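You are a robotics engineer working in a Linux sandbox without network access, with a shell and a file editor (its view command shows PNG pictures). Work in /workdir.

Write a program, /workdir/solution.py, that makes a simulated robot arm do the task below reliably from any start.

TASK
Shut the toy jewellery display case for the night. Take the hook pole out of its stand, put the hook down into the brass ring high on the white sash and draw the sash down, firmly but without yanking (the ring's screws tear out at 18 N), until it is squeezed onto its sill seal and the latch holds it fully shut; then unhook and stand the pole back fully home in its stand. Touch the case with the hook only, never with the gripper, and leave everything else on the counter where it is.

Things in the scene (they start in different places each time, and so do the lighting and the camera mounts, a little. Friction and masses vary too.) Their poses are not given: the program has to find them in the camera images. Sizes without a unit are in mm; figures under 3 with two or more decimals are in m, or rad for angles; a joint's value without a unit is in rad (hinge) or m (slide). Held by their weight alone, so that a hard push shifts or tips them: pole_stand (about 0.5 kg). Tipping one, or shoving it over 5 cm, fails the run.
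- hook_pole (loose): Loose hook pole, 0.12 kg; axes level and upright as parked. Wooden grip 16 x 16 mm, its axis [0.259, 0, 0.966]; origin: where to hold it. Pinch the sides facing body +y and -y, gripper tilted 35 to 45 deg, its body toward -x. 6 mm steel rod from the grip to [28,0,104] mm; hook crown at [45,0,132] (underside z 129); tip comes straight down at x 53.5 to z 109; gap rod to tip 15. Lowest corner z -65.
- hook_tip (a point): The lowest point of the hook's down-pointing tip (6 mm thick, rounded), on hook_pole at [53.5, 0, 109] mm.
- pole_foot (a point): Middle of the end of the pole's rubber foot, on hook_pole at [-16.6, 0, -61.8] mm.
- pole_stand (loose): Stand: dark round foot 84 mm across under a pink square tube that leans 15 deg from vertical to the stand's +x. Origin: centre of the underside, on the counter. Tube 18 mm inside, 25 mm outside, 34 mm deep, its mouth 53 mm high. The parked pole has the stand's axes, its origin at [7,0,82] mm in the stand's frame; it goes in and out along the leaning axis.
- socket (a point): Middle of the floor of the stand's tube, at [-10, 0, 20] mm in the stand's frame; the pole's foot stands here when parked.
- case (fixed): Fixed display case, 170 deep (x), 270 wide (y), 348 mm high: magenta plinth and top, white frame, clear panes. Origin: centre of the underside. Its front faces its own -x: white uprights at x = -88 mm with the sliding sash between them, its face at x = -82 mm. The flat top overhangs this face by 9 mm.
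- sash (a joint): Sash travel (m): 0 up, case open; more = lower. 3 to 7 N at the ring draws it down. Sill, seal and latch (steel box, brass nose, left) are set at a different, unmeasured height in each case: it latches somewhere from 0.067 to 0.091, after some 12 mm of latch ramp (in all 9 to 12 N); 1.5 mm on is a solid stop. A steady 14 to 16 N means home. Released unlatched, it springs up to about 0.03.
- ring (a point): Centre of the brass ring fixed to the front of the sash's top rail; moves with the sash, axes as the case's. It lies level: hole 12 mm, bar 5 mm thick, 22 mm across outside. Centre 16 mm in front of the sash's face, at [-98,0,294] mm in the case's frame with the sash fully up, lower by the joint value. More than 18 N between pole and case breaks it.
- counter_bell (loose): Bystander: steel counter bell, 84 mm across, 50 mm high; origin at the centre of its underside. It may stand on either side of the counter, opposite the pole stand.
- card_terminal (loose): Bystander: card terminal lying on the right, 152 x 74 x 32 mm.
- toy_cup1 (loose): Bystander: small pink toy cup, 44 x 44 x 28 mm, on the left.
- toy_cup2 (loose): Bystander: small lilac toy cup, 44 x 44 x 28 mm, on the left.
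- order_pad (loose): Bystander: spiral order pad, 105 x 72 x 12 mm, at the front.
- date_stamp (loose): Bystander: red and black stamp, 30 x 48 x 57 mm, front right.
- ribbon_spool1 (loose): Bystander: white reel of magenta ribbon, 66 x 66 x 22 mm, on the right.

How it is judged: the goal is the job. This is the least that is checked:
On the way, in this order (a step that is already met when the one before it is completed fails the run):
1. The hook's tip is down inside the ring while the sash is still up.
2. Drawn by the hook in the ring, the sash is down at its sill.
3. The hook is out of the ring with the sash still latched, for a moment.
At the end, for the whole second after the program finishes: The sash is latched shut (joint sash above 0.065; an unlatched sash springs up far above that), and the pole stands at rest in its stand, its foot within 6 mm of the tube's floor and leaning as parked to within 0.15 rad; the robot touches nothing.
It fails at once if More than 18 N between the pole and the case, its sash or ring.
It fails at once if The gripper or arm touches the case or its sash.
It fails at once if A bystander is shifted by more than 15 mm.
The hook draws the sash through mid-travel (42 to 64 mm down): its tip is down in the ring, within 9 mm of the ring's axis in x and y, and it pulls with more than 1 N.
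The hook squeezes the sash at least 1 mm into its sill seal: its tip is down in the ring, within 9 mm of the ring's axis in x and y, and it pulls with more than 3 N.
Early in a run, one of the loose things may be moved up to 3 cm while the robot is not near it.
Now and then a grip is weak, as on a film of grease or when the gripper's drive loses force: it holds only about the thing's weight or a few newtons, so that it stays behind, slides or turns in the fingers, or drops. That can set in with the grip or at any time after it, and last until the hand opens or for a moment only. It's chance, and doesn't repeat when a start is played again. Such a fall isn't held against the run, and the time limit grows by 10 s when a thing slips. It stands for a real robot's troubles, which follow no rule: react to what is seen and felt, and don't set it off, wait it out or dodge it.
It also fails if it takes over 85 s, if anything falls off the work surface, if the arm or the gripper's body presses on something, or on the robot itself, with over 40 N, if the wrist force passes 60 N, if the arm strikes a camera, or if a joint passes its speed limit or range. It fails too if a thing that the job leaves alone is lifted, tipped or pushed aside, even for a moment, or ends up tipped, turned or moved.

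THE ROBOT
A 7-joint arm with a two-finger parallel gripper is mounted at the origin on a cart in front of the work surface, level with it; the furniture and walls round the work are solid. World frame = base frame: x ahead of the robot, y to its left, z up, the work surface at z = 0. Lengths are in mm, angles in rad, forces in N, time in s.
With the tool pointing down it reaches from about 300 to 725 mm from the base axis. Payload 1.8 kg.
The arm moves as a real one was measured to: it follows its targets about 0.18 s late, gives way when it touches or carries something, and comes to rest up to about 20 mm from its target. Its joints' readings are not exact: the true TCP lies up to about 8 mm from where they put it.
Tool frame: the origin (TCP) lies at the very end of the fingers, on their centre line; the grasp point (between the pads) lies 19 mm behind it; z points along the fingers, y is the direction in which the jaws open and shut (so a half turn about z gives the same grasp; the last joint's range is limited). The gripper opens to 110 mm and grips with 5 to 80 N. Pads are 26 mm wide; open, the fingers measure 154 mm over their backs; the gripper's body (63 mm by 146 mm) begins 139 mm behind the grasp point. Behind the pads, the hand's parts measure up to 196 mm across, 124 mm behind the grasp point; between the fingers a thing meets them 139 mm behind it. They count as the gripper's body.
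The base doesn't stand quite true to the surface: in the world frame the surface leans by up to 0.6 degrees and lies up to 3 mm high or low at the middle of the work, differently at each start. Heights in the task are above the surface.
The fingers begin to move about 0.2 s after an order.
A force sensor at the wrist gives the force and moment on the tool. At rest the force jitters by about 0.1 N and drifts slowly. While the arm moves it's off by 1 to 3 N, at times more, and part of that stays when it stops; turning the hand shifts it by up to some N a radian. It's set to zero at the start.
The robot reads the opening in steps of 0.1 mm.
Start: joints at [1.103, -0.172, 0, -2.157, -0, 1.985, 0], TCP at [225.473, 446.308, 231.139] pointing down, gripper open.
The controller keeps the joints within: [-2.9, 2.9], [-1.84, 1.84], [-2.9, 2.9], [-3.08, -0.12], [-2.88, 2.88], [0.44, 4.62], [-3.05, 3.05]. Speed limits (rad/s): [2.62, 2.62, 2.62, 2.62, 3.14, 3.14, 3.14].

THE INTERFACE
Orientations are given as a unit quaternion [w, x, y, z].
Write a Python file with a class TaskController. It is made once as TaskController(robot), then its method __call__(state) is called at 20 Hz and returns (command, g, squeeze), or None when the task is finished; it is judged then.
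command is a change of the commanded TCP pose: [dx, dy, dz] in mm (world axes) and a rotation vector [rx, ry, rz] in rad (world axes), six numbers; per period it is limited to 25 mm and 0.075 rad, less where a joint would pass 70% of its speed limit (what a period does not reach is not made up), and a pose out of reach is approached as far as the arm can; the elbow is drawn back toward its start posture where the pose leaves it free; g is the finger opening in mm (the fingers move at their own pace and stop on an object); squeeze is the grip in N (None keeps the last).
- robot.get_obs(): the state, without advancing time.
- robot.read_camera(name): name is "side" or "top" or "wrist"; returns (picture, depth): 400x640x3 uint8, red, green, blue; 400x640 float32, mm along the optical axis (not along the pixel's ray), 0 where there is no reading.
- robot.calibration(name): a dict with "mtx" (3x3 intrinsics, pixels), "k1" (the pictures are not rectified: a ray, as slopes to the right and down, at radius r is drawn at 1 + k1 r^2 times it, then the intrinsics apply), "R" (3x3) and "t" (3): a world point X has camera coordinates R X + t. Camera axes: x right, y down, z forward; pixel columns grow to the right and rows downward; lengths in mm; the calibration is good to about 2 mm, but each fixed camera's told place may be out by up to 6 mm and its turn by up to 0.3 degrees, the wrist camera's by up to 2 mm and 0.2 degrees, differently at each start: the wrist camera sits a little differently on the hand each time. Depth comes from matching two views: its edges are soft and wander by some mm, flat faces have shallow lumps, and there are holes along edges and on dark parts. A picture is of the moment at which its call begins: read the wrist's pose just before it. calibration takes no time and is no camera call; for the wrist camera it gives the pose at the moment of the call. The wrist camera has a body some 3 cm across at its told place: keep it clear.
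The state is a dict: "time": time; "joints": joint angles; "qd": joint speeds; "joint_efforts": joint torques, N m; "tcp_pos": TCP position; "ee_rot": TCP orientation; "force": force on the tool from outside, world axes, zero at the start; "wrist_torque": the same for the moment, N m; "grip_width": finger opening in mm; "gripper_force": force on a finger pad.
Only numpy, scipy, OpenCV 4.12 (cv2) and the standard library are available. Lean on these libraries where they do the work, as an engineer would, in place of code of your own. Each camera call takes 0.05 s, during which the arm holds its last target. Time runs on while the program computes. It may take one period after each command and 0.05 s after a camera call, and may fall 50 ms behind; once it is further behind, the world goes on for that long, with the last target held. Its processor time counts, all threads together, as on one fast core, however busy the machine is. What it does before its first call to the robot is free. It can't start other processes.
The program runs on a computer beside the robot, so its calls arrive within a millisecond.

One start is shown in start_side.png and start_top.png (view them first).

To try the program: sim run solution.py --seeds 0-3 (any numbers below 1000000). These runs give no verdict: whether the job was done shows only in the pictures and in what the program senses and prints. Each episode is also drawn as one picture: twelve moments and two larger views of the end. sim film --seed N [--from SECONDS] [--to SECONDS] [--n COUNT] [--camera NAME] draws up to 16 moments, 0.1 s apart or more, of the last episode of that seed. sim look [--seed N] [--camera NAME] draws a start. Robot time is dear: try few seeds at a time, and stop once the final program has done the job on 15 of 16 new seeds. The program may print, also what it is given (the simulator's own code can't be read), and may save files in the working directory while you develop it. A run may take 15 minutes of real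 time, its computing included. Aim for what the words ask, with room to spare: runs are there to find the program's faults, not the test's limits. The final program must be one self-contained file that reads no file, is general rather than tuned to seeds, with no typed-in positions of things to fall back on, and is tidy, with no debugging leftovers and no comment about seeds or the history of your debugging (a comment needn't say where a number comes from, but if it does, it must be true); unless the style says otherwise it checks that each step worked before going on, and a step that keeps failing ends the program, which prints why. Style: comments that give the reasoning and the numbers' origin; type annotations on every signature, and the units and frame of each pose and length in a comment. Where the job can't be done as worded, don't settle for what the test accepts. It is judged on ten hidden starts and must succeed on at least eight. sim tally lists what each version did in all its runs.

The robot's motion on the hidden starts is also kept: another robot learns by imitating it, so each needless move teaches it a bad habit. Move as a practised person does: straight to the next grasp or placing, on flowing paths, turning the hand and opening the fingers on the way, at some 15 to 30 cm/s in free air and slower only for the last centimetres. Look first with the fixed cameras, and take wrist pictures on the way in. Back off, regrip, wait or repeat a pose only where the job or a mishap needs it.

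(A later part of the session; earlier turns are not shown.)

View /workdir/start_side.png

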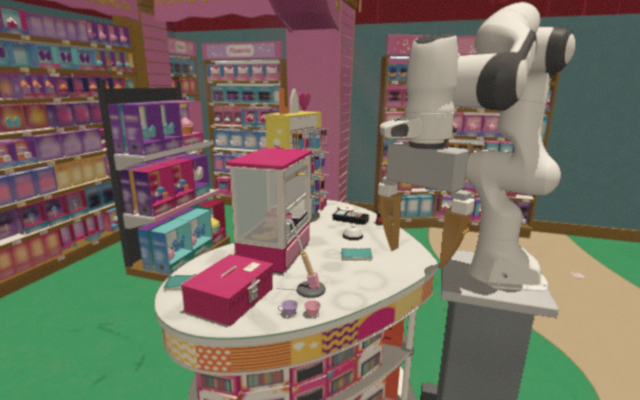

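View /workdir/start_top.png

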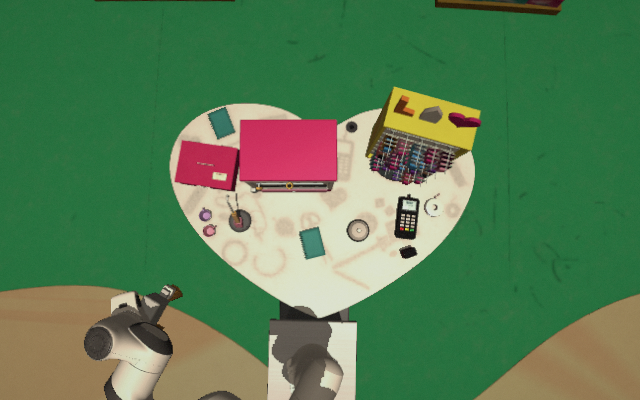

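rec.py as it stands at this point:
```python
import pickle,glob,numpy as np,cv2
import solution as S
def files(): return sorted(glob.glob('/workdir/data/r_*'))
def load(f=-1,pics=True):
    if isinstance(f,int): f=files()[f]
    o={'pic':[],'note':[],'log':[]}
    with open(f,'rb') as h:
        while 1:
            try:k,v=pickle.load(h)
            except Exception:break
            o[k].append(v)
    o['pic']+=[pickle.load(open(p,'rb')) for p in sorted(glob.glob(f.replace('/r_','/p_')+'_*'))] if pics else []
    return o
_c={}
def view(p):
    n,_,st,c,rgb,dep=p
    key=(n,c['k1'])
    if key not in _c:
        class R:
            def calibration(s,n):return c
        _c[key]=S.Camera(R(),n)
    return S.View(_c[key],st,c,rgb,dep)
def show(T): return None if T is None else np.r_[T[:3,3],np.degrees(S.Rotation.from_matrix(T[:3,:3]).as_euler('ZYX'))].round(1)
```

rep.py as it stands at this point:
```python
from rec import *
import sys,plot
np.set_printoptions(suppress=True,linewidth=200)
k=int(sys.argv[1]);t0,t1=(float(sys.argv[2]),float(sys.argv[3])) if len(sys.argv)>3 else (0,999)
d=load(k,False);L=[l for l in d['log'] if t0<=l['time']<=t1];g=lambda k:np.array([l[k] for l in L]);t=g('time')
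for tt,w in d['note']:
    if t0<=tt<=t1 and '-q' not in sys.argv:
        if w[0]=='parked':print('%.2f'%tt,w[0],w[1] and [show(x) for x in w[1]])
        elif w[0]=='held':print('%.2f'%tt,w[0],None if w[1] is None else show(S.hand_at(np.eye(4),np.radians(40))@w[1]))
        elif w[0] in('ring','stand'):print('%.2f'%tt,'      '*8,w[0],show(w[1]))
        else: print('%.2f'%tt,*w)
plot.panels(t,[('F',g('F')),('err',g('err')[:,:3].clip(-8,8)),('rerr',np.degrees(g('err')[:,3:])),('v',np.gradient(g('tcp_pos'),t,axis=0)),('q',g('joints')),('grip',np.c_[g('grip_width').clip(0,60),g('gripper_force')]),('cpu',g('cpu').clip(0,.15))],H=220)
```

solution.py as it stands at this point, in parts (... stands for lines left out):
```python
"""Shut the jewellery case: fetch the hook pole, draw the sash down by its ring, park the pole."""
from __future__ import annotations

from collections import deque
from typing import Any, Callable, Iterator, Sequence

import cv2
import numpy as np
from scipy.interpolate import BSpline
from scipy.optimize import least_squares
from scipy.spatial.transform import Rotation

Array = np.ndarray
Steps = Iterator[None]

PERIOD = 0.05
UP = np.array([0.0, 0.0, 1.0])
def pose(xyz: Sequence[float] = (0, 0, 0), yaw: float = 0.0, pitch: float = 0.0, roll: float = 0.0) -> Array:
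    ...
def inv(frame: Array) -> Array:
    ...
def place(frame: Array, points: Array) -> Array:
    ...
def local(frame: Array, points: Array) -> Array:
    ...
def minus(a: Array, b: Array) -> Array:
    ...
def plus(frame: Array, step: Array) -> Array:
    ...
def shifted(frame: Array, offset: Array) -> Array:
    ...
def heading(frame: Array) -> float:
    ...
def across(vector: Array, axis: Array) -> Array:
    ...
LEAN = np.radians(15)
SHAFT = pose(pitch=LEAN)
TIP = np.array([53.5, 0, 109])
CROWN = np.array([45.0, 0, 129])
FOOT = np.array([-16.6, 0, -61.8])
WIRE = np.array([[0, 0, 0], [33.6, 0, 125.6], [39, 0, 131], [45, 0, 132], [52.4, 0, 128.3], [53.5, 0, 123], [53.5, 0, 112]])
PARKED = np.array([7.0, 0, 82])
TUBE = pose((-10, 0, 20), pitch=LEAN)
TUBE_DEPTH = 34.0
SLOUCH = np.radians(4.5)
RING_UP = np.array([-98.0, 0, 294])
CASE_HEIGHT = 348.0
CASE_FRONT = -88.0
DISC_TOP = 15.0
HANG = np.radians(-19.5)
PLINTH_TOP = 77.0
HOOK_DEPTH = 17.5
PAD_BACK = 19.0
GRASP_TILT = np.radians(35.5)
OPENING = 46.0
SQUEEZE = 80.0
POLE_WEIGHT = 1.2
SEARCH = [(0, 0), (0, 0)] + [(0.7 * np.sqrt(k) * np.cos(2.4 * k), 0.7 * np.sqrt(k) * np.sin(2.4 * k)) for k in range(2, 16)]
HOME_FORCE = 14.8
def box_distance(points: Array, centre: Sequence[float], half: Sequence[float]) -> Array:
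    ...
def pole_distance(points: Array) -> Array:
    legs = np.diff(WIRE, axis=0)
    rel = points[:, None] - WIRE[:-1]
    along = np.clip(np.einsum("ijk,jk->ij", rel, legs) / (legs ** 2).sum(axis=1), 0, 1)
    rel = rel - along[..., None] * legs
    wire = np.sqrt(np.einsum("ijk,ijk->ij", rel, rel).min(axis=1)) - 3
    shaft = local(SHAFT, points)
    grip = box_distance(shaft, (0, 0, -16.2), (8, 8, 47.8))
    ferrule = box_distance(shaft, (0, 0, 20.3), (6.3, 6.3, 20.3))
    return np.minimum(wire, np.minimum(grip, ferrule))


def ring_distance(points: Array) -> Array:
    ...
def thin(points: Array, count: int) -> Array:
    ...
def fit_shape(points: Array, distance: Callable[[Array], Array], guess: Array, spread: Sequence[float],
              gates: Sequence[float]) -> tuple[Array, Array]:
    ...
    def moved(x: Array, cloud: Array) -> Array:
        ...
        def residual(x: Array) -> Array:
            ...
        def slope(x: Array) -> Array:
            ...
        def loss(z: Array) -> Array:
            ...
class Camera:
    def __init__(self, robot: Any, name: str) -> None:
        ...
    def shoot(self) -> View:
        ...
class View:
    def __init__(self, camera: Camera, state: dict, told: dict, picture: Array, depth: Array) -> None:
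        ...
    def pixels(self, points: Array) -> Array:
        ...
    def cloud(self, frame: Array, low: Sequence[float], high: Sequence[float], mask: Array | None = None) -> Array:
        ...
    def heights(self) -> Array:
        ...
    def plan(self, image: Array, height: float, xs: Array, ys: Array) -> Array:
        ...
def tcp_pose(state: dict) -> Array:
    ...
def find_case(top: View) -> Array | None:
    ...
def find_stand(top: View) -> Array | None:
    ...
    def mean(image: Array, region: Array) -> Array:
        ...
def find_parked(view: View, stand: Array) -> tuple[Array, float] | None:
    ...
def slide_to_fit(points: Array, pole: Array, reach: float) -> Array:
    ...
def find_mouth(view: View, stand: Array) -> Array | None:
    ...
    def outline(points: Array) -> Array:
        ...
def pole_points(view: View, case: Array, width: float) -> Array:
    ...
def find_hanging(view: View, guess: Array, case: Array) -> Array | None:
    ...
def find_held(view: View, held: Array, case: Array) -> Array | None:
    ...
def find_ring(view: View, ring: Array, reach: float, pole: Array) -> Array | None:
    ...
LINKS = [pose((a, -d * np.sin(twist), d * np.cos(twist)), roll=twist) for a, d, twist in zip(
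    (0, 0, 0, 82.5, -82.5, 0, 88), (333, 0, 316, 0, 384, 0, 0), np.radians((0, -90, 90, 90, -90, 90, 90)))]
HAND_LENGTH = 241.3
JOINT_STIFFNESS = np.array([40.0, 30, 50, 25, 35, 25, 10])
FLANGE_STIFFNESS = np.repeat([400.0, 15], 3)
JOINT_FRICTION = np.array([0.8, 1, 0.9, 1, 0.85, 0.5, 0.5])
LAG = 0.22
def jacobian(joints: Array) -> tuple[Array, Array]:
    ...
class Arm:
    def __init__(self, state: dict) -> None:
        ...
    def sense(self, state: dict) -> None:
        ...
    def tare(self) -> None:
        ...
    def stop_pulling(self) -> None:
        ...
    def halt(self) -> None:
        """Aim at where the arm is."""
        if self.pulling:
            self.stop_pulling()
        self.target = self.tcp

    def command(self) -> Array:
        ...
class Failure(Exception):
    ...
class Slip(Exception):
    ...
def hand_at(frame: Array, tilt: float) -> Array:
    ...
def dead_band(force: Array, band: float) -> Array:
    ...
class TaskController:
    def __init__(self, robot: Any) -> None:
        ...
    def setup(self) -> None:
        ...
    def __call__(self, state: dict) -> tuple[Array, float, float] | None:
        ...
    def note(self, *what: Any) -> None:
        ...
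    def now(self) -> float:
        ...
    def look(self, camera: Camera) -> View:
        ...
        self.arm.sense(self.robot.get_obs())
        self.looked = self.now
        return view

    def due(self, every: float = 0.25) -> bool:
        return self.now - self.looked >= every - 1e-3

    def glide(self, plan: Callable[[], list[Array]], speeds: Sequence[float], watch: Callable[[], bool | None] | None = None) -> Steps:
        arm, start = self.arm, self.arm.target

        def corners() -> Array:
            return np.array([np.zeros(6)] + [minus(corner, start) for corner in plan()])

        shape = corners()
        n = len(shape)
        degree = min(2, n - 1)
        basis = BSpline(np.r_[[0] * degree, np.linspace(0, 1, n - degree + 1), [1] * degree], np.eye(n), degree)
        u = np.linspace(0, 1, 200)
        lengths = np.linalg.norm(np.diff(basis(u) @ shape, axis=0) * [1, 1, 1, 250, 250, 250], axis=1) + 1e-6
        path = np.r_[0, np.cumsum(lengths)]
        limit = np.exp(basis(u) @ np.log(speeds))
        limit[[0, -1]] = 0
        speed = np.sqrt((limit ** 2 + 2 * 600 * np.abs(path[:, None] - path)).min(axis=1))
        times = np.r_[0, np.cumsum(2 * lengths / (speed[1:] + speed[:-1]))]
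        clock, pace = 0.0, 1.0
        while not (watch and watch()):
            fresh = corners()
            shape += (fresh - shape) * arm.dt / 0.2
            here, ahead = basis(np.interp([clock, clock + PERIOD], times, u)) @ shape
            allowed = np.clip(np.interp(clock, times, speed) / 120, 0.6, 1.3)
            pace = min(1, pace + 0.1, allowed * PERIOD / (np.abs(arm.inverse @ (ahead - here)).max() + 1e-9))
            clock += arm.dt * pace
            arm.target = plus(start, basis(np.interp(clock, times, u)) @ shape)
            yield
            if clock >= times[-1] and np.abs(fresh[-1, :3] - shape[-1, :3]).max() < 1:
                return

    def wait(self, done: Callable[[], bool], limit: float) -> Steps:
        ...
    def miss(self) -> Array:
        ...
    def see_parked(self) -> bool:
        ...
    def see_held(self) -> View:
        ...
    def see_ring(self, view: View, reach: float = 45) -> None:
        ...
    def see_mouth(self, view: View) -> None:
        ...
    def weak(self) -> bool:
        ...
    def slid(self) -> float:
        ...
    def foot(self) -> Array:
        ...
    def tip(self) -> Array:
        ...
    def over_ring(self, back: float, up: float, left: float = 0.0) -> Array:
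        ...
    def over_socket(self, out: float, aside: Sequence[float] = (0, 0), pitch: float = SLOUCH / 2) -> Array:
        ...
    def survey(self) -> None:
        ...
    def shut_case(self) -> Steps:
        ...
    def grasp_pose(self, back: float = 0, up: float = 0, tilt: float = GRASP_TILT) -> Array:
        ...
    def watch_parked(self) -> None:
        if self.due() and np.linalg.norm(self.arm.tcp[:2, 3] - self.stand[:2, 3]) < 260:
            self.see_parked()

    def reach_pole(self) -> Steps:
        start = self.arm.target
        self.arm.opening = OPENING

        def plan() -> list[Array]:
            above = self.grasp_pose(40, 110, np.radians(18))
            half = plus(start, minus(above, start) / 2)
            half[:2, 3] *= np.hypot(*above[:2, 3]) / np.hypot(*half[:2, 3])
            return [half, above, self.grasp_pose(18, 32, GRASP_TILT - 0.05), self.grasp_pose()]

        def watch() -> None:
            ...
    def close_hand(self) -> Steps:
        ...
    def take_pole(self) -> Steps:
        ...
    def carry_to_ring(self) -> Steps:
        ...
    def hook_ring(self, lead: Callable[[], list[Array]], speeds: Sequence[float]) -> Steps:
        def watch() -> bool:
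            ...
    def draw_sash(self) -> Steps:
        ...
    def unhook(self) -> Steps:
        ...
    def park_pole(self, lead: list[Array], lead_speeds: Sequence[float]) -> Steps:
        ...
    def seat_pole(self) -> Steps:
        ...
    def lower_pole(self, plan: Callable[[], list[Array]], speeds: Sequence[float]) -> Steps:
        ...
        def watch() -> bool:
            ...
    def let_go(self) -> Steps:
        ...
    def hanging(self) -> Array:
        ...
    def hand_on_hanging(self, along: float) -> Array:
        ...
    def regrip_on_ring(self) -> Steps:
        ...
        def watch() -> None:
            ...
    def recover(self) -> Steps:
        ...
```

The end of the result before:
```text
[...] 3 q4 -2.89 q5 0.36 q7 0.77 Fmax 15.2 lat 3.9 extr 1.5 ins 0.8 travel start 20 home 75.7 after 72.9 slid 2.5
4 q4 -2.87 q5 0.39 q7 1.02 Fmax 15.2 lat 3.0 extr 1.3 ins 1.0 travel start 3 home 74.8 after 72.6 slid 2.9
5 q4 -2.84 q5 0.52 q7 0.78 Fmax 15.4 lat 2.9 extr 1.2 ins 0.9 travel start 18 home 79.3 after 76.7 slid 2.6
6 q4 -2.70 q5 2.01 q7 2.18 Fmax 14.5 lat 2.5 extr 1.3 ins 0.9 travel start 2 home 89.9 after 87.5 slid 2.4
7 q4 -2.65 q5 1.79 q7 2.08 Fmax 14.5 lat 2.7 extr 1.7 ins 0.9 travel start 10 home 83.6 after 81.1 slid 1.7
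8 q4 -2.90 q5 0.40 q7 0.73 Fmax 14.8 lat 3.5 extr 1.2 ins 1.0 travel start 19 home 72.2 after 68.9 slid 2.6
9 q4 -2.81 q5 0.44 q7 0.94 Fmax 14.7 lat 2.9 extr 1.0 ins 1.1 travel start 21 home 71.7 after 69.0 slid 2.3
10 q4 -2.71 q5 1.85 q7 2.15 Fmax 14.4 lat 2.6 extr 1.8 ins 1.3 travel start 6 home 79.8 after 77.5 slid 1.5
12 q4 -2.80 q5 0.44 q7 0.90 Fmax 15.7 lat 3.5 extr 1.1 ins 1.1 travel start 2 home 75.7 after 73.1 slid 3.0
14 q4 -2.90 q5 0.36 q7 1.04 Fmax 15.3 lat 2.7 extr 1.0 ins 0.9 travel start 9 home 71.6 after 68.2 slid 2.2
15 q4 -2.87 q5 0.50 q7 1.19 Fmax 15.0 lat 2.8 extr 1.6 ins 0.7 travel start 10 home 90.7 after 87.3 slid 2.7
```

```bash
cd /workdir && cat > part1.py <<'EOF'
"""Shut the jewellery case: fetch the hook pole, draw the sash down by its ring, park the pole.

The top camera gives a first idea of where the case and the stand are. The fine work is steered by wrist pictures
taken on the way in. They show the pole and its goal (ring or socket) together, so the errors of the joint readings
and of the camera's mount largely cancel. The wrist force tells when the sash is home and when the foot is down.

Units: mm, rad, N and s, unless a comment says otherwise.
Frames: a pose is a 4x4 matrix from the thing's own frame (as the task defines it) to the world frame, and points,
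offsets and forces are in the world frame, unless a comment names another. A twist is a change of pose like the
robot's command: a shift (mm) and a rotation vector (rad), both in world axes.
"""
from __future__ import annotations

from collections import Counter, deque
from typing import Any, Callable, Generator, Iterator, Optional, Sequence

import cv2
import numpy as np
from scipy.interpolate import BSpline
from scipy.optimize import least_squares
from scipy.spatial.transform import Rotation

Array = np.ndarray
Motion = Iterator[None]  # each yield sends one command and lets a period pass
Stage = Generator[None, None, Optional[Callable[[], "Stage"]]]  # a motion that ends by naming the stage to follow
Plan = Callable[[], "list[Array]"]  # the corners of a path (TCP poses), worked out afresh from the latest sightings

PERIOD = 0.05  # s
UP = np.array([0.0, 0.0, 1.0])


# ---------------------------------------------------------------------------------------------------------- poses

def pose(xyz: Sequence[float] = (0, 0, 0), yaw: float = 0.0, pitch: float = 0.0, roll: float = 0.0) -> Array:
    """The pose with origin xyz (mm), turned about z, then y, then x (rad). Positive pitch tips z toward +x."""
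    out = np.eye(4)
    out[:3, :3] = Rotation.from_euler("ZYX", [yaw, pitch, roll]).as_matrix()
    out[:3, 3] = xyz
    return out


def place(frame: Array, points: Array) -> Array:
    """Points (mm) given in the frame, expressed in its parent."""
    return np.asarray(points) @ frame[:3, :3].T + frame[:3, 3]


def local(frame: Array, points: Array) -> Array:
    """Points (mm) given in the frame's parent, expressed in the frame."""
    return (np.asarray(points) - frame[:3, 3]) @ frame[:3, :3]


def minus(a: Array, b: Array) -> Array:
    """The twist that takes pose b to pose a."""
    return np.r_[a[:3, 3] - b[:3, 3], Rotation.from_matrix(a[:3, :3] @ b[:3, :3].T).as_rotvec()]


def plus(frame: Array, twist: Array) -> Array:
    """The pose moved by a twist."""
    out = shifted(frame, twist[:3])
    out[:3, :3] = Rotation.from_rotvec(twist[3:]).as_matrix() @ frame[:3, :3]
    return out


def shifted(frame: Array, offset: Array) -> Array:
    """The pose moved by an offset (mm, world axes)."""
    out = frame.copy()
    out[:3, 3] += offset
    return out


def heading(frame: Array) -> float:
    """The pose's yaw (rad), read off its y axis so that pitch does not matter."""
    return float(np.arctan2(-frame[0, 1], frame[1, 1]))


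def bearing(frame: Array) -> float:
    """The direction (rad, from world +x) in which the pose's origin lies from the robot's base."""
    return float(np.arctan2(frame[1, 3], frame[0, 3]))


def across(vector: Array, axis: Array) -> Array:
    """The part of a vector that is square to a unit axis."""
    return vector - axis * (vector @ axis)


def tcp_pose(state: dict) -> Array:
    """The TCP's pose as the robot reports it."""
    out = pose(state["tcp_pos"])
    out[:3, :3] = Rotation.from_quat(state["ee_rot"], scalar_first=True).as_matrix()
    return out


# --------------------------------------------------------------------------------------------------------- things

# From the task.
LEAN = np.radians(15)  # of the grip's axis and of the stand's tube, toward +x
SHAFT = pose(pitch=LEAN)  # in the pole's frame: z runs up the grip
TIP = np.array([53.5, 0, 109])  # mm, pole frame
CROWN = np.array([45.0, 0, 129])  # mm, pole frame: the hook's underside, which bears on the ring
FOOT = np.array([-16.6, 0, -61.8])  # mm, pole frame
POLE_WEIGHT = 1.2  # N
PARKED = np.array([7.0, 0, 82])  # mm, stand frame: the parked pole's origin
TUBE = pose((-10, 0, 20), pitch=LEAN)  # in the stand's frame: origin on the tube's floor, z up the tube
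TUBE_DEPTH = 34.0  # mm
RING_UP = np.array([-98.0, 0, 294])  # mm, case frame: the ring's centre with the sash fully up
CASE_HEIGHT = 348.0  # mm
CASE_FRONT = -88.0  # mm, case frame x
LATCH_TRAVEL = (67.0, 91.0)  # mm: the range of sash travel in which it latches
HOOK_DEPTH = CROWN[2] - TIP[2] - 2.5  # mm that the tip hangs below the ring's centre with the crown on its 5 mm bar
GRASP_POINT = np.array([0, 0, -19.0])  # mm, tool frame
# The centre line of rod and hook (mm, pole frame): straight legs that round off the task's figures.
WIRE = np.array([[0, 0, 0], [33.6, 0, 125.6], [39, 0, 131], [45, 0, 132], [52.4, 0, 128.3], [53.5, 0, 123],
                 [53.5, 0, 112]])

# Measured in camera pictures.
SLOUCH = np.radians(4.5)  # the parked pole's extra pitch, from the play in the tube
HANG = np.radians(-19.5)  # the pitch of the pole when it hangs free from the ring
DISC_TOP = 15.0  # mm: the height of the stand's round foot
PLINTH_TOP = 77.0  # mm: below this height the plinth stands some 8 mm proud of the sash
ROOF = (182.0, 282.0)  # mm: the sides of the case's magenta top


def box_distance(points: Array, centre: Sequence[float], half: Sequence[float]) -> Array:
    """Signed distance (mm) of points from a box given by its centre and half sides (mm, all in one frame)."""
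    over = np.abs(points - centre) - half
    return np.linalg.norm(np.maximum(over, 0), axis=1) + np.minimum(over.max(axis=1), 0)


def pole_distance(points: Array) -> Array:
    """Signed distance (mm) of points (pole frame) from the pole's surface."""
    legs = np.diff(WIRE, axis=0)
    rel = points[:, None] - WIRE[:-1]
    along = np.clip(np.einsum("ijk,jk->ij", rel, legs) / (legs ** 2).sum(axis=1), 0, 1)
    rel = rel - along[..., None] * legs
    wire = np.sqrt(np.einsum("ijk,ijk->ij", rel, rel).min(axis=1)) - 3
    # As measured, the wood ends 31.6 mm up the shaft from the origin and a ferrule goes on to 40.6 mm.
    shaft = local(SHAFT, points)
    grip = box_distance(shaft, (0, 0, -16.2), (8, 8, 47.8))
    ferrule = box_distance(shaft, (0, 0, 20.3), (6.3, 6.3, 20.3))
    return np.minimum(wire, np.minimum(grip, ferrule))


def ring_distance(points: Array) -> Array:
    """Signed distance (mm) of points (ring frame) from the ring: a 5 mm bar round a 12 mm hole."""
    return np.hypot(np.hypot(points[:, 0], points[:, 1]) - 8.5, points[:, 2]) - 2.5


# ----------------------------------------------------------------------------------------------------- perception

class Camera:
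    """A camera with the undistorted ray of each pixel worked out once."""

    def __init__(self, robot: Any, name: str) -> None:
        self.robot, self.name = robot, name
        told = robot.calibration(name)
        self.matrix, self.k1 = told["mtx"], told["k1"]
        pixels = np.dstack(np.meshgrid(np.arange(640), np.arange(400)))
        drawn = ((pixels - self.matrix[:2, 2]) / np.diag(self.matrix)[:2]).astype(np.float32)
        # A few rounds of fixed-point iteration undo the lens; on the whole picture this is quick enough for real time.
        r2 = drawn[..., 0] ** 2 + drawn[..., 1] ** 2
        scale = np.ones_like(r2)
        for _ in range(4):
            scale = 1 / (1 + np.float32(self.k1) * r2 * scale ** 2)
        self.rays = np.dstack([drawn * scale[..., None], np.ones_like(r2)])  # camera frame, z = 1

    def shoot(self) -> View:
        """Take a picture. The poses are read first, as it shows the moment at which its call begins."""
        state, told = self.robot.get_obs(), self.robot.calibration(self.name)
        return View(self, state, told, *self.robot.read_camera(self.name))


class View:
    """A picture and its depth (mm), with the poses of the camera (eye) and the hand (tcp) at that moment."""

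    def __init__(self, camera: Camera, state: dict, told: dict, picture: Array, depth: Array) -> None:
        self.camera, self.picture, self.depth = camera, picture, depth
        self.tcp, self.opening = tcp_pose(state), state["grip_width"]
        self.eye = pose(-told["R"].T @ told["t"])
        self.eye[:3, :3] = told["R"].T
        self.hsv = cv2.cvtColor(picture, cv2.COLOR_RGB2HSV)  # hue runs from 0 to 180
        self.brass = cv2.inRange(self.hsv, (12, 85, 40), (32, 255, 255)) > 0  # the wood has this colour too
        self.magenta = cv2.inRange(self.hsv, (155, 130, 20), (180, 255, 255)) > 0
        # Soft depth edges leave points in mid-air between a thing and what lies behind it; these are not solid.
        jump = cv2.morphologyEx(depth, cv2.MORPH_GRADIENT, np.ones((3, 3), np.uint8))
        self.solid = (depth > 0) & (jump < 6 + 0.015 * depth)

    def pixels(self, points: Array) -> Array:
        """Where world points (mm) are drawn: (column, row)."""
        p = local(self.eye, points)
        ray = p[..., :2] / np.maximum(p[..., 2:], 1)
        ray = ray * (1 + self.camera.k1 * np.minimum((ray ** 2).sum(axis=-1, keepdims=True), 2))
        return ray * np.diag(self.camera.matrix)[:2] + self.camera.matrix[:2, 2]

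    def cloud(self, frame: Array, low: Sequence[float], high: Sequence[float], colour: Array | bool = True) -> Array:
        """The solid world points (mm) of a colour mask in the box low..high (mm, in the frame), less the hand's."""
        corners = np.stack(np.meshgrid(*zip(low, high)), axis=-1).reshape(-1, 3)
        uv = self.pixels(place(frame, corners))
        (u0, v0), (u1, v1) = np.clip([uv.min(axis=0) - 3, uv.max(axis=0) + 4], 0, [640, 400]).astype(int)
        window = np.s_[v0:v1, u0:u1]
        keep = (self.solid & colour)[window]
        seen = self.camera.rays[window][keep] * self.depth[window][keep, None]  # camera frame
        seen = place((np.linalg.inv(frame) @ self.eye).astype(np.float32), seen)
        points = place(frame, seen[((seen > low) & (seen < high)).all(axis=1)])
        # Tool frame, mm: the fingers thicken toward the palm; when nearly shut, the slit between them goes too.
        x, y, z = local(self.tcp, points).T
        beside_slit = (np.abs(y) > self.opening / 2 - 6) | (self.opening < 25)
        fingers = (z < 5) & (x < 16 - 0.2 * z) & (np.abs(y) < 105) & beside_slit
        palm = (z < -115) & (x < 50)
        return points[~(fingers | palm)]

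    def heights(self) -> Array:
        """The world height (mm) of what each pixel shows, with the smallest holes filled; 0 in the others."""
        depth = np.where(self.depth > 0, self.depth, cv2.dilate(self.depth, np.ones((3, 3), np.uint8)))
        height = self.eye[2, 3] + depth * (self.camera.rays @ self.eye[2, :3].astype(np.float32))
        return np.where(depth > 0, height, 0).astype(np.float32)

    def flatten(self, image: Array, height: float, xs: Array, ys: Array) -> Array:
        """An image redrawn to scale on the level plane at a height: rows at world xs, columns at world ys (mm)."""
        grid = np.stack(np.meshgrid(xs, ys, [height], indexing="ij"), axis=-1)[:, :, 0]
        return cv2.remap(image, self.pixels(grid).astype(np.float32), None, cv2.INTER_LINEAR)

    def flat_colours(self, height: float, xs: Array, ys: Array) -> Sequence[Array]:
        """Hue, saturation and value of the picture, flattened likewise."""
        return cv2.split(cv2.cvtColor(self.flatten(self.picture, height, xs, ys), cv2.COLOR_RGB2HSV))


def thin(points: Array, count: int) -> Array:
    """At most count of the points, evenly picked, to keep a fit within one period."""
    return points[np.linspace(0, len(points) - 1, count).astype(int)] if len(points) > count else points


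def fit_shape(points: Array, distance: Callable[[Array], Array], guess: Array, spread: Sequence[float],
              gates: Sequence[float]) -> tuple[Array, Array]:
    """Refine a guessed pose so that the points (mm, in its parent frame) lie on a shape's surface.

    spread is how far the guess may be out along (mm) and about (rad) its own axes. Each round uses only the points
    within its gate (mm) of the surface. Returns the pose and the points that match it, in the shape's frame.
    """
    start, spread, x = local(guess, points), np.asarray(spread, float), np.zeros(6)

    def moved(x: Array, cloud: Array) -> Array:
        return (cloud - x[:3]) @ Rotation.from_rotvec(x[3:]).as_matrix()

    def residual(x: Array, cloud: Array) -> Array:
        return np.r_[distance(moved(x, cloud)), x / spread]

    def slope(x: Array, cloud: Array) -> Array:
        p = moved(x, cloud)
        d = distance((p + 0.05 * np.eye(4, 3)[:, None]).reshape(-1, 3)).reshape(4, -1)
        normal = (d[:3] - d[3]).T / 0.05
        return np.vstack([-np.c_[normal, np.cross(p, normal)], np.diag(1 / spread)])

    def loss(z: Array) -> Array:
        """Cauchy's loss for the points, so that strays count little; plain squares for the pull toward the guess."""
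        scale = (gate / 3) ** 2
        rho = np.array([scale * np.log1p(z / scale), 1 / (1 + z / scale), 0 * z])
        rho[0, -6:], rho[1, -6:] = z[-6:], 1
        return rho

    for gate in gates:
        near = thin(start[np.abs(distance(moved(x, start))) < gate], 300)
        if len(near) < 12:
            break
        x = least_squares(residual, x, slope, loss=loss, x_scale=[1, 1, 1, 0.01, 0.01, 0.01], max_nfev=5, ftol=1e-3,
                          args=(near,)).x
    found = guess @ plus(np.eye(4), x)
    inside = local(found, points)
    return found, inside[np.abs(distance(inside)) < 1.5]


def slide_to_fit(points: Array, pole: Array, reach: float) -> Array:
    """The pole's pose slid by up to reach (mm) along its shaft, the one way in which a local fit gets stuck."""
    slides = np.arange(-reach, reach + 1, 4)[:, None] * SHAFT[:3, 2]
    tried = local(pole, thin(points, 200)) - slides[:, None]
    cost = np.minimum(np.abs(pole_distance(tried.reshape(-1, 3))), 8).reshape(len(slides), -1).sum(axis=1)
    return pole @ pose(slides[cost.argmin()])


def find_case(top: View) -> Array | None:
    """The case's pose, to about 10 mm, from its magenta roof in the top picture. Its front faces the robot."""
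    xs, ys = np.arange(450, 950, 2.5), np.arange(-350, 350, 2.5)  # mm, world: all that leaves its front in reach
    hue, saturation, _ = top.flat_colours(CASE_HEIGHT, xs, ys)
    high = np.abs(top.flatten(top.heights(), CASE_HEIGHT, xs, ys) - CASE_HEIGHT) < 150  # not the magenta plinth
    roof = (((hue > 150) | (hue < 3)) & (saturation > 100) & high).astype(np.uint8)
    roof = cv2.morphologyEx(roof, cv2.MORPH_OPEN, np.ones((9, 9), np.uint8))
    outlines, _ = cv2.findContours(roof, cv2.RETR_EXTERNAL, cv2.CHAIN_APPROX_NONE)
    if not outlines:
        return None
    column, row = max(outlines, key=cv2.contourArea)[:, 0].T
    centre, sides, degrees = cv2.minAreaRect(np.c_[xs[row], ys[column]].astype(np.float32))
    if np.abs(np.sort(sides) - ROOF).max() > 25:
        return None
    return pose((*centre, 0), np.radians((degrees + 45) % 90 - 45))


def find_stand(top: View) -> Array | None:
    """The stand's rough pose in the top picture: a dark 84 mm disc with something tall and warm-coloured in it."""
    xs, ys = np.arange(280, 700, 3.0), np.arange(-450, 450, 3.0)  # mm, world: the counter within the arm's reach
    hue, saturation, value = top.flat_colours(12, xs, ys)
    dx, dy = 3.0 * np.mgrid[-18:19, -18:19]  # mm from a candidate's centre
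    radius, sector = np.hypot(dx, dy), np.floor(np.arctan2(dy, dx) / (np.pi / 4)) % 8
    outside, inside = (radius > 44) & (radius < 53), (radius > 27) & (radius < 39)  # either side of the disc's edge

    def mean(image: Array, region: Array) -> Array:
        return cv2.filter2D(image.astype(np.float32), -1, (region / region.sum()).astype(np.float32))

    # The edge must show in six sectors of eight: the pole or a shadow may hide the other two.
    light = np.log(value + np.float32(10))
    edges = [mean(light, outside & (sector == k)) - mean(light, inside & (sector == k)) for k in range(8)]
    warm = ((hue > 150) | (hue < 28)) & (saturation > 65) & (value > 60)
    tall = top.flatten(top.heights(), 60, xs, ys) > 55  # mm: above the bell, which is just as wide
    score = np.minimum(np.sort(edges, axis=0)[2], 0.8) * (mean(warm, radius < 16) - mean(warm, inside)).clip(0, 0.5)
    score *= (mean(tall, radius < 30) > 0.03) & (mean(tall, outside) < 0.25)
    row, column = np.unravel_index(score.argmax(), score.shape)
    if score[row, column] < 0.05:
        return None
    # The wooden grip, seen at its own height, leans out from the centre along the stand's +x.
    near = np.arange(-45, 46.0)
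    hue, saturation, value = top.flat_colours(88, xs[row] + near, ys[column] + near)
    wood = np.argwhere((hue > 7) & (hue < 28) & (saturation > 90) & (value > 70))
    if len(wood) < 30:
        return None
    lean_x, lean_y = near[0] + wood.mean(axis=0)
    return pose((xs[row], ys[column], 0), np.arctan2(lean_y, lean_x))


def find_parked(view: View, stand: Array) -> tuple[Array, float] | None:
    """The pose of the pole standing near the stand's supposed pose, and the counter's world height (mm) there."""
    around = thin(view.cloud(stand, (-85, -85, -20), (85, 85, 20)), 2000)
    points = view.cloud(stand @ TUBE, (-50, -55, 30), (60, 55, 250), ~view.magenta)  # allows for a 3 cm move
    if len(around) < 200 or len(points) < 100:
        return None
    counter = float(np.percentile(around[:, 2], 35))
    points = thin(points[points[:, 2] > counter + 64], 900)  # above the tube and the bystanders
    height = points[:, 2] - counter
    grip, hook = points[(height > 68) & (height < 115)], points[(height > 165) & (height < 215)]
    if min(len(grip), len(hook)) < 15:
        return None
    grip, hook = np.median(grip, axis=0), np.median(hook, axis=0)
    yaw = np.arctan2(hook[1] - grip[1], hook[0] - grip[0])
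    guess = pose((*grip[:2], counter + PARKED[2]), yaw, SLOUCH) @ pose((3, 0, 0))
    for reach in (0, 40):  # first supposing that it is fully home, then that it may stand proud
        pole, matched = fit_shape(points, pole_distance, slide_to_fit(points, guess, reach),
                                  (5, 5, 5, 0.004, 0.03, 0.1), (12, 4))
        if len(matched) > max(0.5 * len(points), 0.8 * (pole_distance(local(pole, points)) < 15).sum()):
            return pole, counter
    return None


def pole_points(view: View, case: Array, width: float) -> Array:
    """World points (mm) within width (mm) of the plane midway between the jaws that can only be the pole's."""
    slab = view.tcp, (-60, -width, -190), (200, width, 120)
    plain, brass = view.cloud(*slab, ~(view.brass | view.magenta)), view.cloud(*slab, view.brass)
    ring = (local(case, brass)[:, 0] > RING_UP[0] - 18) & (brass[:, 2] > view.tcp[2, 3] + 55)  # the wood is lower
    points = np.vstack([plain, brass[~ring]])
    x, _, height = local(case, points).T
    near = np.linalg.norm((points - place(view.tcp, GRASP_POINT))[:, :2], axis=1) < 110
    return thin(points[near & (x < CASE_FRONT - 5) & (height > 68)], 700)  # above the tube and the bystanders


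def find_held(view: View, held: Array, case: Array) -> Array | None:
    """The pole's pose in the tool frame, given where it last was. Flat pads let it move only in their own plane."""
    points = pole_points(view, case, 12)
    if len(points) < 60:
        return None
    spread = (3, 1, 3, 0.005, 0.05, 0.002)
    pole, matched = fit_shape(points, pole_distance, view.tcp @ held, spread, (6, 3))
    if len(matched) < 0.8 * len(points) or np.linalg.norm(minus(pole, view.tcp @ held)[:3]) > 2:
        # It has moved: start afresh from a line through the points (tool frame), 3 mm before the rod's centre.
        in_plane = local(view.tcp, points)[:, [0, 2]].astype(np.float32)
        dx, dz, x, z = cv2.fitLine(in_plane, cv2.DIST_L1, 0, 0.01, 0.01).ravel()
        along = np.sign(dx) * np.array([dx, 0, dz])
        origin = across(np.array([x, held[1, 3], z]), along) + 3 * np.cross(along, (0, 1, 0))
        line = pose(origin, roll=np.pi) @ pose(pitch=np.arctan2(along[0], -along[2]) - LEAN)
        pole, _ = fit_shape(points, pole_distance, slide_to_fit(points, view.tcp @ line, 100), spread, (8,))
        pole, matched = fit_shape(points, pole_distance, slide_to_fit(points, pole, 20), spread, (6, 3))
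    return np.linalg.inv(view.tcp) @ pole if len(matched) > 0.65 * len(points) else None


def find_hanging(view: View, guess: Array, case: Array) -> Array | None:
    """The pose, in the tool frame, of the pole hanging between the open fingers near a guessed world pose."""
    points = pole_points(view, case, 30)
    pole, matched = fit_shape(points, pole_distance, guess, (5, 5, 3, 0.03, 0.1, 0.1), (20, 8, 3))
    return np.linalg.inv(view.tcp) @ pole if len(matched) > max(60, 0.65 * len(points)) else None


def find_ring(view: View, ring: Array, reach: float, pole: Array) -> Array | None:
    """The ring's pose, looked for up to reach (mm) above and below its supposed one, clear of the pole's pose."""
    points = view.cloud(ring, (-30, -30, -reach), (30, 30, reach), view.brass)
    points = local(ring, points[pole_distance(local(pole, points)) > 2])
    if len(points) < 40:
        return None
    front = np.percentile(points[:, 0], 3)
    points = points[points[:, 0] < front + 17]  # leaves out its brass mount
    # Part of it may be hidden, so a coarse grid of centres is tried before the fit.
    rough = front + 9, np.median(points[:, 1]), np.median(points[:, 2]) - 2
    centres = np.mgrid[-4:4.1:2, -8:8.1:2, 0:1].reshape(3, -1).T + rough
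    gaps = ring_distance((thin(points, 150) - centres[:, None]).reshape(-1, 3))
    best = centres[np.minimum(np.abs(gaps), 3).reshape(len(centres), -1).sum(axis=1).argmin()]
    found, matched = fit_shape(points, ring_distance, pose(best), (5, 5, 5, 1e-3, 1e-3, 1e-3), (4, 2.5))
    arcs = np.histogram(np.arctan2(matched[:, 1], matched[:, 0]), 12, (-np.pi, np.pi))[0]
    if (arcs >= 3).sum() < 5 or len(matched) < 0.6 * len(points):  # a short arc does not fix the centre
        return None
    return ring @ pose(found[:3, 3])


def find_mouth(view: View, stand: Array) -> Array | None:
    """The stand's pose, shifted on the counter to where its pink tube is seen past the held pole.

    The grip has only 1 mm of play each way and depth is too soft for that, so a drawing of the tube is matched to
    the colours instead.
    """
    zoom, half, reach = 4, 30, 14  # subdivisions of a pixel; half the window and the search range, in pixels
    tube = stand @ TUBE
    mouth = place(tube, (0, 0, TUBE_DEPTH))
    corner = np.round(view.pixels(mouth)).astype(int) - half
    if corner.min() < 0 or (corner + 2 * half > (640, 400)).any():
        return None
    window = np.s_[corner[1]:corner[1] + 2 * half, corner[0]:corner[0] + 2 * half]
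    hue, saturation, value = cv2.split(view.hsv[window])
    hidden = (hue > 5) & (hue < 35) & (saturation > 70) & (value > 25)  # the colour of what stands in the way
    seen = cv2.erode((~hidden).astype(np.uint8), np.ones((3, 3), np.uint8)).astype(np.float32)
    pink = (hue > 150) & (saturation > 50) & (value > 30) & (seen > 0)
    if pink.sum() < 150:
        return None
    pinkness = view.picture[window] @ np.float32([1, -2, 1])
    pinkness = np.clip(pinkness / np.percentile(pinkness[pink], 40), 0, 1).astype(np.float32)

    def outline(points: Array) -> Array:
        """The filled hull of points (mm, tube frame) as the camera would draw it."""
        uv = (view.pixels(place(tube, points)) - corner + reach + 0.5) * zoom - 0.5
        canvas = np.zeros((2 * (half + reach) * zoom,) * 2, np.uint8)
        return cv2.fillConvexPoly(canvas, cv2.convexHull(np.round(uv * 16).astype(np.int32)), 1, shift=4)

    # The tube, 25 mm outside, from its root on the disc to its mouth, less the floor seen down its 18 mm bore.
    square, top = np.array([[1.0, 1, 0], [1, -1, 0], [-1, -1, 0], [-1, 1, 0]]), np.array([0, 0, TUBE_DEPTH])
    root = 12.5 * square
    root[:, 2] = (DISC_TOP - TUBE[2, 3] + root[:, 0] * np.sin(LEAN)) / np.cos(LEAN)
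    drawing = outline(np.vstack([12.5 * square + top, root])) & ~(outline(9 * square) & outline(9 * square + top))
    cost = cv2.matchTemplate(cv2.GaussianBlur(drawing.astype(np.float32), (0, 0), 0.6 * zoom),
                             cv2.resize(pinkness, None, fx=zoom, fy=zoom), cv2.TM_SQDIFF,
                             mask=cv2.resize(seen, None, fx=zoom, fy=zoom, interpolation=cv2.INTER_NEAREST)) / zoom ** 2
    best, _, (u, v), _ = cv2.minMaxLoc(cost)
    # Trust only a close match that is clearly worse two pixels off in every direction.
    around = np.pad(cost, 8, constant_values=-1)[[v, v + 16, v + 8, v + 8], [u + 8, u + 8, u, u + 16]]
    if best > 0.06 * pink.sum() or around.min() < best + 4:
        return None
    per_mm = np.transpose([view.pixels(mouth + axis) - view.pixels(mouth) for axis in stand[:3, :2].T])
    return stand @ pose((*np.linalg.solve(per_mm, reach - np.array([u, v]) / zoom), 0))


# ------------------------------------------------------------------------------------------------------------ arm

# Each joint's frame in the one before (mm, rad): a Franka arm's link table, which reproduces the reported TCP pose.
LINKS = [pose((a, -d * np.sin(twist), d * np.cos(twist)), roll=twist) for a, d, twist in zip(
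    (0, 0, 0, 82.5, -82.5, 0, 88), (333, 0, 316, 0, 384, 0, 0), np.radians((0, -90, 90, 90, -90, 90, 90)))]
FLANGE_LENGTH, HAND_LENGTH = 107.0, 241.3  # mm along the last axis: last joint to flange, flange to TCP
# A spring-and-friction model of how the arm follows its target, fitted to logged motion.
JOINT_STIFFNESS = np.array([40.0, 30, 50, 25, 35, 25, 10])  # N m/rad
FLANGE_STIFFNESS = np.repeat([400.0, 15], 3)  # N/m and N m/rad
JOINT_FRICTION = np.array([0.8, 1, 0.9, 1, 0.85, 0.5, 0.5])  # N m
LAG = 0.22  # s: the task's 0.18 s and most of a period
SQUEEZE = 80.0  # N: the gripper's most, as friction alone carries the pull


def jacobians(joints: Array) -> tuple[Array, Array]:
    """How the TCP (mm, rad) and the flange (m, rad) move in world axes per rad of each joint."""
    frame, frames = np.eye(4), []
    for link, c, s in zip(LINKS, np.cos(joints), np.sin(joints)):
        frame = frame @ link @ np.array([[c, -s, 0, 0], [s, c, 0, 0], [0, 0, 1, 0], [0, 0, 0, 1]])
        frames.append(frame)
    axes, origins = np.array(frames)[:, :3, 2], np.array(frames)[:, :3, 3]
    flange = origins[-1] + FLANGE_LENGTH * axes[-1]
    tcp = flange + HAND_LENGTH * axes[-1]
    return np.c_[np.cross(axes, tcp - origins), axes].T, np.c_[np.cross(axes, flange - origins) / 1000, axes].T


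class Arm:
    """Makes the soft, sticky arm follow a target pose to about 1 mm, by commanding past it as far as is needed."""

    def __init__(self, state: dict) -> None:
        self.state = state
        self.tcp = self.target = self.sent = tcp_pose(state)  # poses: as reported, as wanted, as last wanted
        self.opening, self.squeeze = state["grip_width"], SQUEEZE  # mm and N, as ordered
        self.trail: deque[tuple[float, Array]] = deque(maxlen=12)  # recent times and targets
        self.time, self.dt = state["time"] - PERIOD, PERIOD  # s: of the last command, and since it
        self.forces: deque[Array] = deque(maxlen=8)  # N: raw readings of the last 0.4 s or so
        self.force, self.zero = np.zeros(3), np.zeros(3)  # N: lightly smoothed and tared; the tare
        self.pulling, self.load = False, 0.0  # whether the hook is pulling down; the pull allowed for (N)
        self.crown = np.zeros(3)  # mm, tool frame: where that pull acts
        self.sliding = np.zeros(7)  # the way each joint is being driven, -1 to 1
        # Twists: the tracking error, the last allowance on top of the target, and what is still to be commanded.
        self.error, self.allowance, self.owed = np.zeros(6), np.zeros(6), np.zeros(6)
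        # Joint motion to twist, twist to joint motion, and joint torque (N m) to the twist that it deflects by.
        self.jacobian, self.inverse, self.give = np.zeros((6, 7)), np.zeros((7, 6)), np.zeros((6, 7))

    def sense(self, state: dict) -> None:
        """Take in a new state."""
        self.state, self.tcp = state, tcp_pose(state)
        self.dt = float(np.clip(state["time"] - self.time, PERIOD, 2 * PERIOD))  # a picture costs a period
        self.forces.append(state["force"])
        self.force = np.mean(list(self.forces)[-2:], axis=0) - self.zero
        self.jacobian, flange = jacobians(state["joints"] + 0.15 * state["qd"])  # about when a command takes effect
        self.inverse = np.linalg.pinv(self.jacobian)
        stiffness = np.diag(JOINT_STIFFNESS) + flange.T @ (FLANGE_STIFFNESS[:, None] * flange)
        self.give = self.jacobian @ np.linalg.inv(stiffness)

    def steady_force(self) -> Array:
        """The force (N) averaged over the recent readings."""
        return np.mean(self.forces, axis=0) - self.zero

    def tare(self) -> None:
        """Call the present force zero. The reading shifts with every move, so this is done just before a contact."""
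        self.zero = np.mean(self.forces, axis=0)
        self.force = np.zeros(3)

    def stop_pulling(self) -> None:
        """Hold the present height. The allowance for the pull then fades, which lets the load off gently."""
        self.pulling = False
        self.target = self.sent = shifted(self.target, (self.tcp[2, 3] - self.target[2, 3]) * UP)
        self.trail.clear()

    def halt(self) -> None:
        """Aim at where the arm is."""
        if self.pulling:
            self.stop_pulling()
        self.target = self.tcp

    def command(self) -> Array:
        """The twist to send in this period."""
        # The error is taken against the target of LAG ago, so that the feedback does not fight the arm's delay.
        now = self.state["time"]
        if not self.trail or now - self.trail[-1][0] > 1.5 * self.dt:
            self.trail.append((now - self.dt, self.sent))
        self.trail.append((now, self.target))
        self.time = now
        times, gaps = zip(*[(t, minus(target, self.tcp)) for t, target in self.trail])
        error = np.array([np.interp(now - LAG, times, gap) for gap in np.transpose(gaps)])
        step, self.sent = minus(self.target, self.sent), self.target

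        # A pull on the hook also bends the arm sideways and tips the hand. That part of the sag is cancelled, while
        # the crown's height is left soft, so that the force rises gently at the stop.
        lift = np.r_[UP, np.cross(self.tcp[:3, :3] @ self.crown, UP)]  # N and N mm at the TCP, per N at the crown
        sag = self.give @ self.jacobian.T @ lift / 1000  # twist per N
        if self.pulling:
            error[2] -= lift @ error
            sag[2] -= lift @ sag
            heavier = 0.3 * (max(self.force[2], 0) - self.load)
        else:
            heavier = -min(self.load, 30 * self.dt)
        self.load += heavier

        # Each joint stops short by its friction, so it is pushed by most of that the way it has to turn; it counts as
        # sliding after 0.002 rad. PID feedback does the rest, turned down at speed and under load to keep it calm.
        rate, self.error = (error - self.error) / self.dt, error
        gain = 1 / (1 + (np.linalg.norm(step[:3]) / self.dt / 200) ** 2 + (self.load / 5) ** 2)
        elbow_drift = self.state["qd"] - self.inverse @ self.jacobian @ self.state["qd"]
        turn = self.inverse @ (step + 4 * gain * error * self.dt) + elbow_drift * self.dt
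        self.sliding = np.clip(self.sliding + turn / 0.002, -1, 1)
        allowance = self.give @ (0.88 * JOINT_FRICTION * self.sliding) + gain * (0.6 * error + 0.05 * rate)
        self.owed += step + 3 * gain * error * self.dt + allowance - self.allowance - sag * heavier
        self.allowance = allowance

        # The robot drops what passes its limits for a period, so stay just inside them and send the rest later.
        excess = max(1, np.linalg.norm(self.owed[:3]) / 24, np.linalg.norm(self.owed[3:]) / 0.07,
                     np.abs(self.inverse @ self.owed).max() / 0.08)
        command = self.owed / excess
        self.owed = self.owed - command
        return command


EOF
cat > t14.py <<'EOF'
from rec import *
np.set_printoptions(suppress=True,linewidth=200)
for k in range(2,16):
    d=load(k,False);L=d['log'];g=lambda k:np.array([l[k] for l in L]);t=g('time');N={w[0]:tt for tt,w in d['note']}
    if 'grasped' not in N: continue
    i=np.searchsorted(t,N['grasped']-1e-3);print(k,g('gripper_force')[i-3:i+4].round(0),g('grip_width')[i-3:i+4], N)
EOF
OMP_NUM_THREADS=1 python t14.py | cut -c1-150; OMP_NUM_THREADS=1 python rep.py 14 0 99 -q
```

View /workdir/v.png

```text
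2 [ 0.  0.  3. 80. 80. 80. 80.] [46.05 36.9  20.1  13.35 13.35 13.35 13.35] {'parked': 18.6667, 'held': 17.2167, 'grasped': 5.0667, 'ring': 14.8167, '
3 [ 0.  0.  2. 80. 80. 80. 80.] [46.05 36.9  20.1  13.35 13.35 13.35 13.35] {'parked': 20.8167, 'held': 18.9167, 'grasped': 5.9667, 'ring': 16.3167, '
4 [ 0.  0.  0. 80. 80. 80. 80.] [46.05 36.9  20.1  13.35 13.35 13.35 13.35] {'parked': 18.775, 'held': 17.475, 'grasped': 4.9917, 'ring': 14.875, 'ove
5 [ 0.  0.  0. 80. 80. 80. 80.] [46.05 36.9  20.1  13.35 13.35 13.35 13.35] {'parked': 19.6583, 'held': 18.5583, 'grasped': 5.7667, 'ring': 15.7167, '
6 [ 0.  0.  0. 80. 80. 80. 80.] [46.05 36.9  20.1  13.35 13.35 13.35 13.35] {'parked': 19.575, 'held': 17.525, 'grasped': 4.05, 'ring': 14.925, 'over 
7 [ 0.  0.  0. 80. 80. 80. 80.] [46.05 36.9  20.1  13.35 13.35 13.35 13.35] {'parked': 17.9583, 'held': 16.6083, 'grasped': 3.4, 'ring': 14.2083, 'ove
8 [ 0.  0.  0. 80. 80. 80. 80.] [46.05 36.9  20.1  13.35 13.35 13.35 13.35] {'parked': 19.9417, 'held': 18.2917, 'grasped': 5.2417, 'ring': 15.6917, '
9 [ 0.  0.  0. 80. 80. 80. 80.] [46.05 36.9  20.1  13.35 13.35 13.35 13.35] {'parked': 18.75, 'held': 17.45, 'grasped': 5.15, 'ring': 14.75, 'over rin
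10 [ 0.  0.  2. 80. 80. 80. 80.] [46.05 36.9  20.1  13.35 13.35 13.35 13.35] {'parked': 17.375, 'held': 16.025, 'grasped': 3.625, 'ring': 13.425, 'ove
11 [ 0.  0.  0. 80. 80. 80. 80.] [46.05 36.9  20.1  13.35 13.35 13.35 13.35] {'parked': 2.85, 'held': 5.8, 'grasped': 3.5, 'ring': 5.8}
12 [ 0.  0.  2. 80. 80. 80. 80.] [46.05 36.9  20.1  13.35 13.35 13.35 13.35] {'parked': 19.525, 'held': 18.175, 'grasped': 5.4917, 'ring': 15.575, 'ov
14 [ 0.  0.  3. 80. 80. 80. 80.] [46.05 36.9  20.1  13.35 13.35 13.35 13.35] {'parked': 19.6417, 'held': 18.4417, 'grasped': 4.9917, 'ring': 16.0417, 
15 [ 0.  0.  0. 80. 80. 80. 80.] [46.05 36.9  20.1  13.35 13.35 13.35 13.35] {'parked': 18.8083, 'held': 17.4083, 'grasped': 4.7083, 'ring': 15.0083,
```

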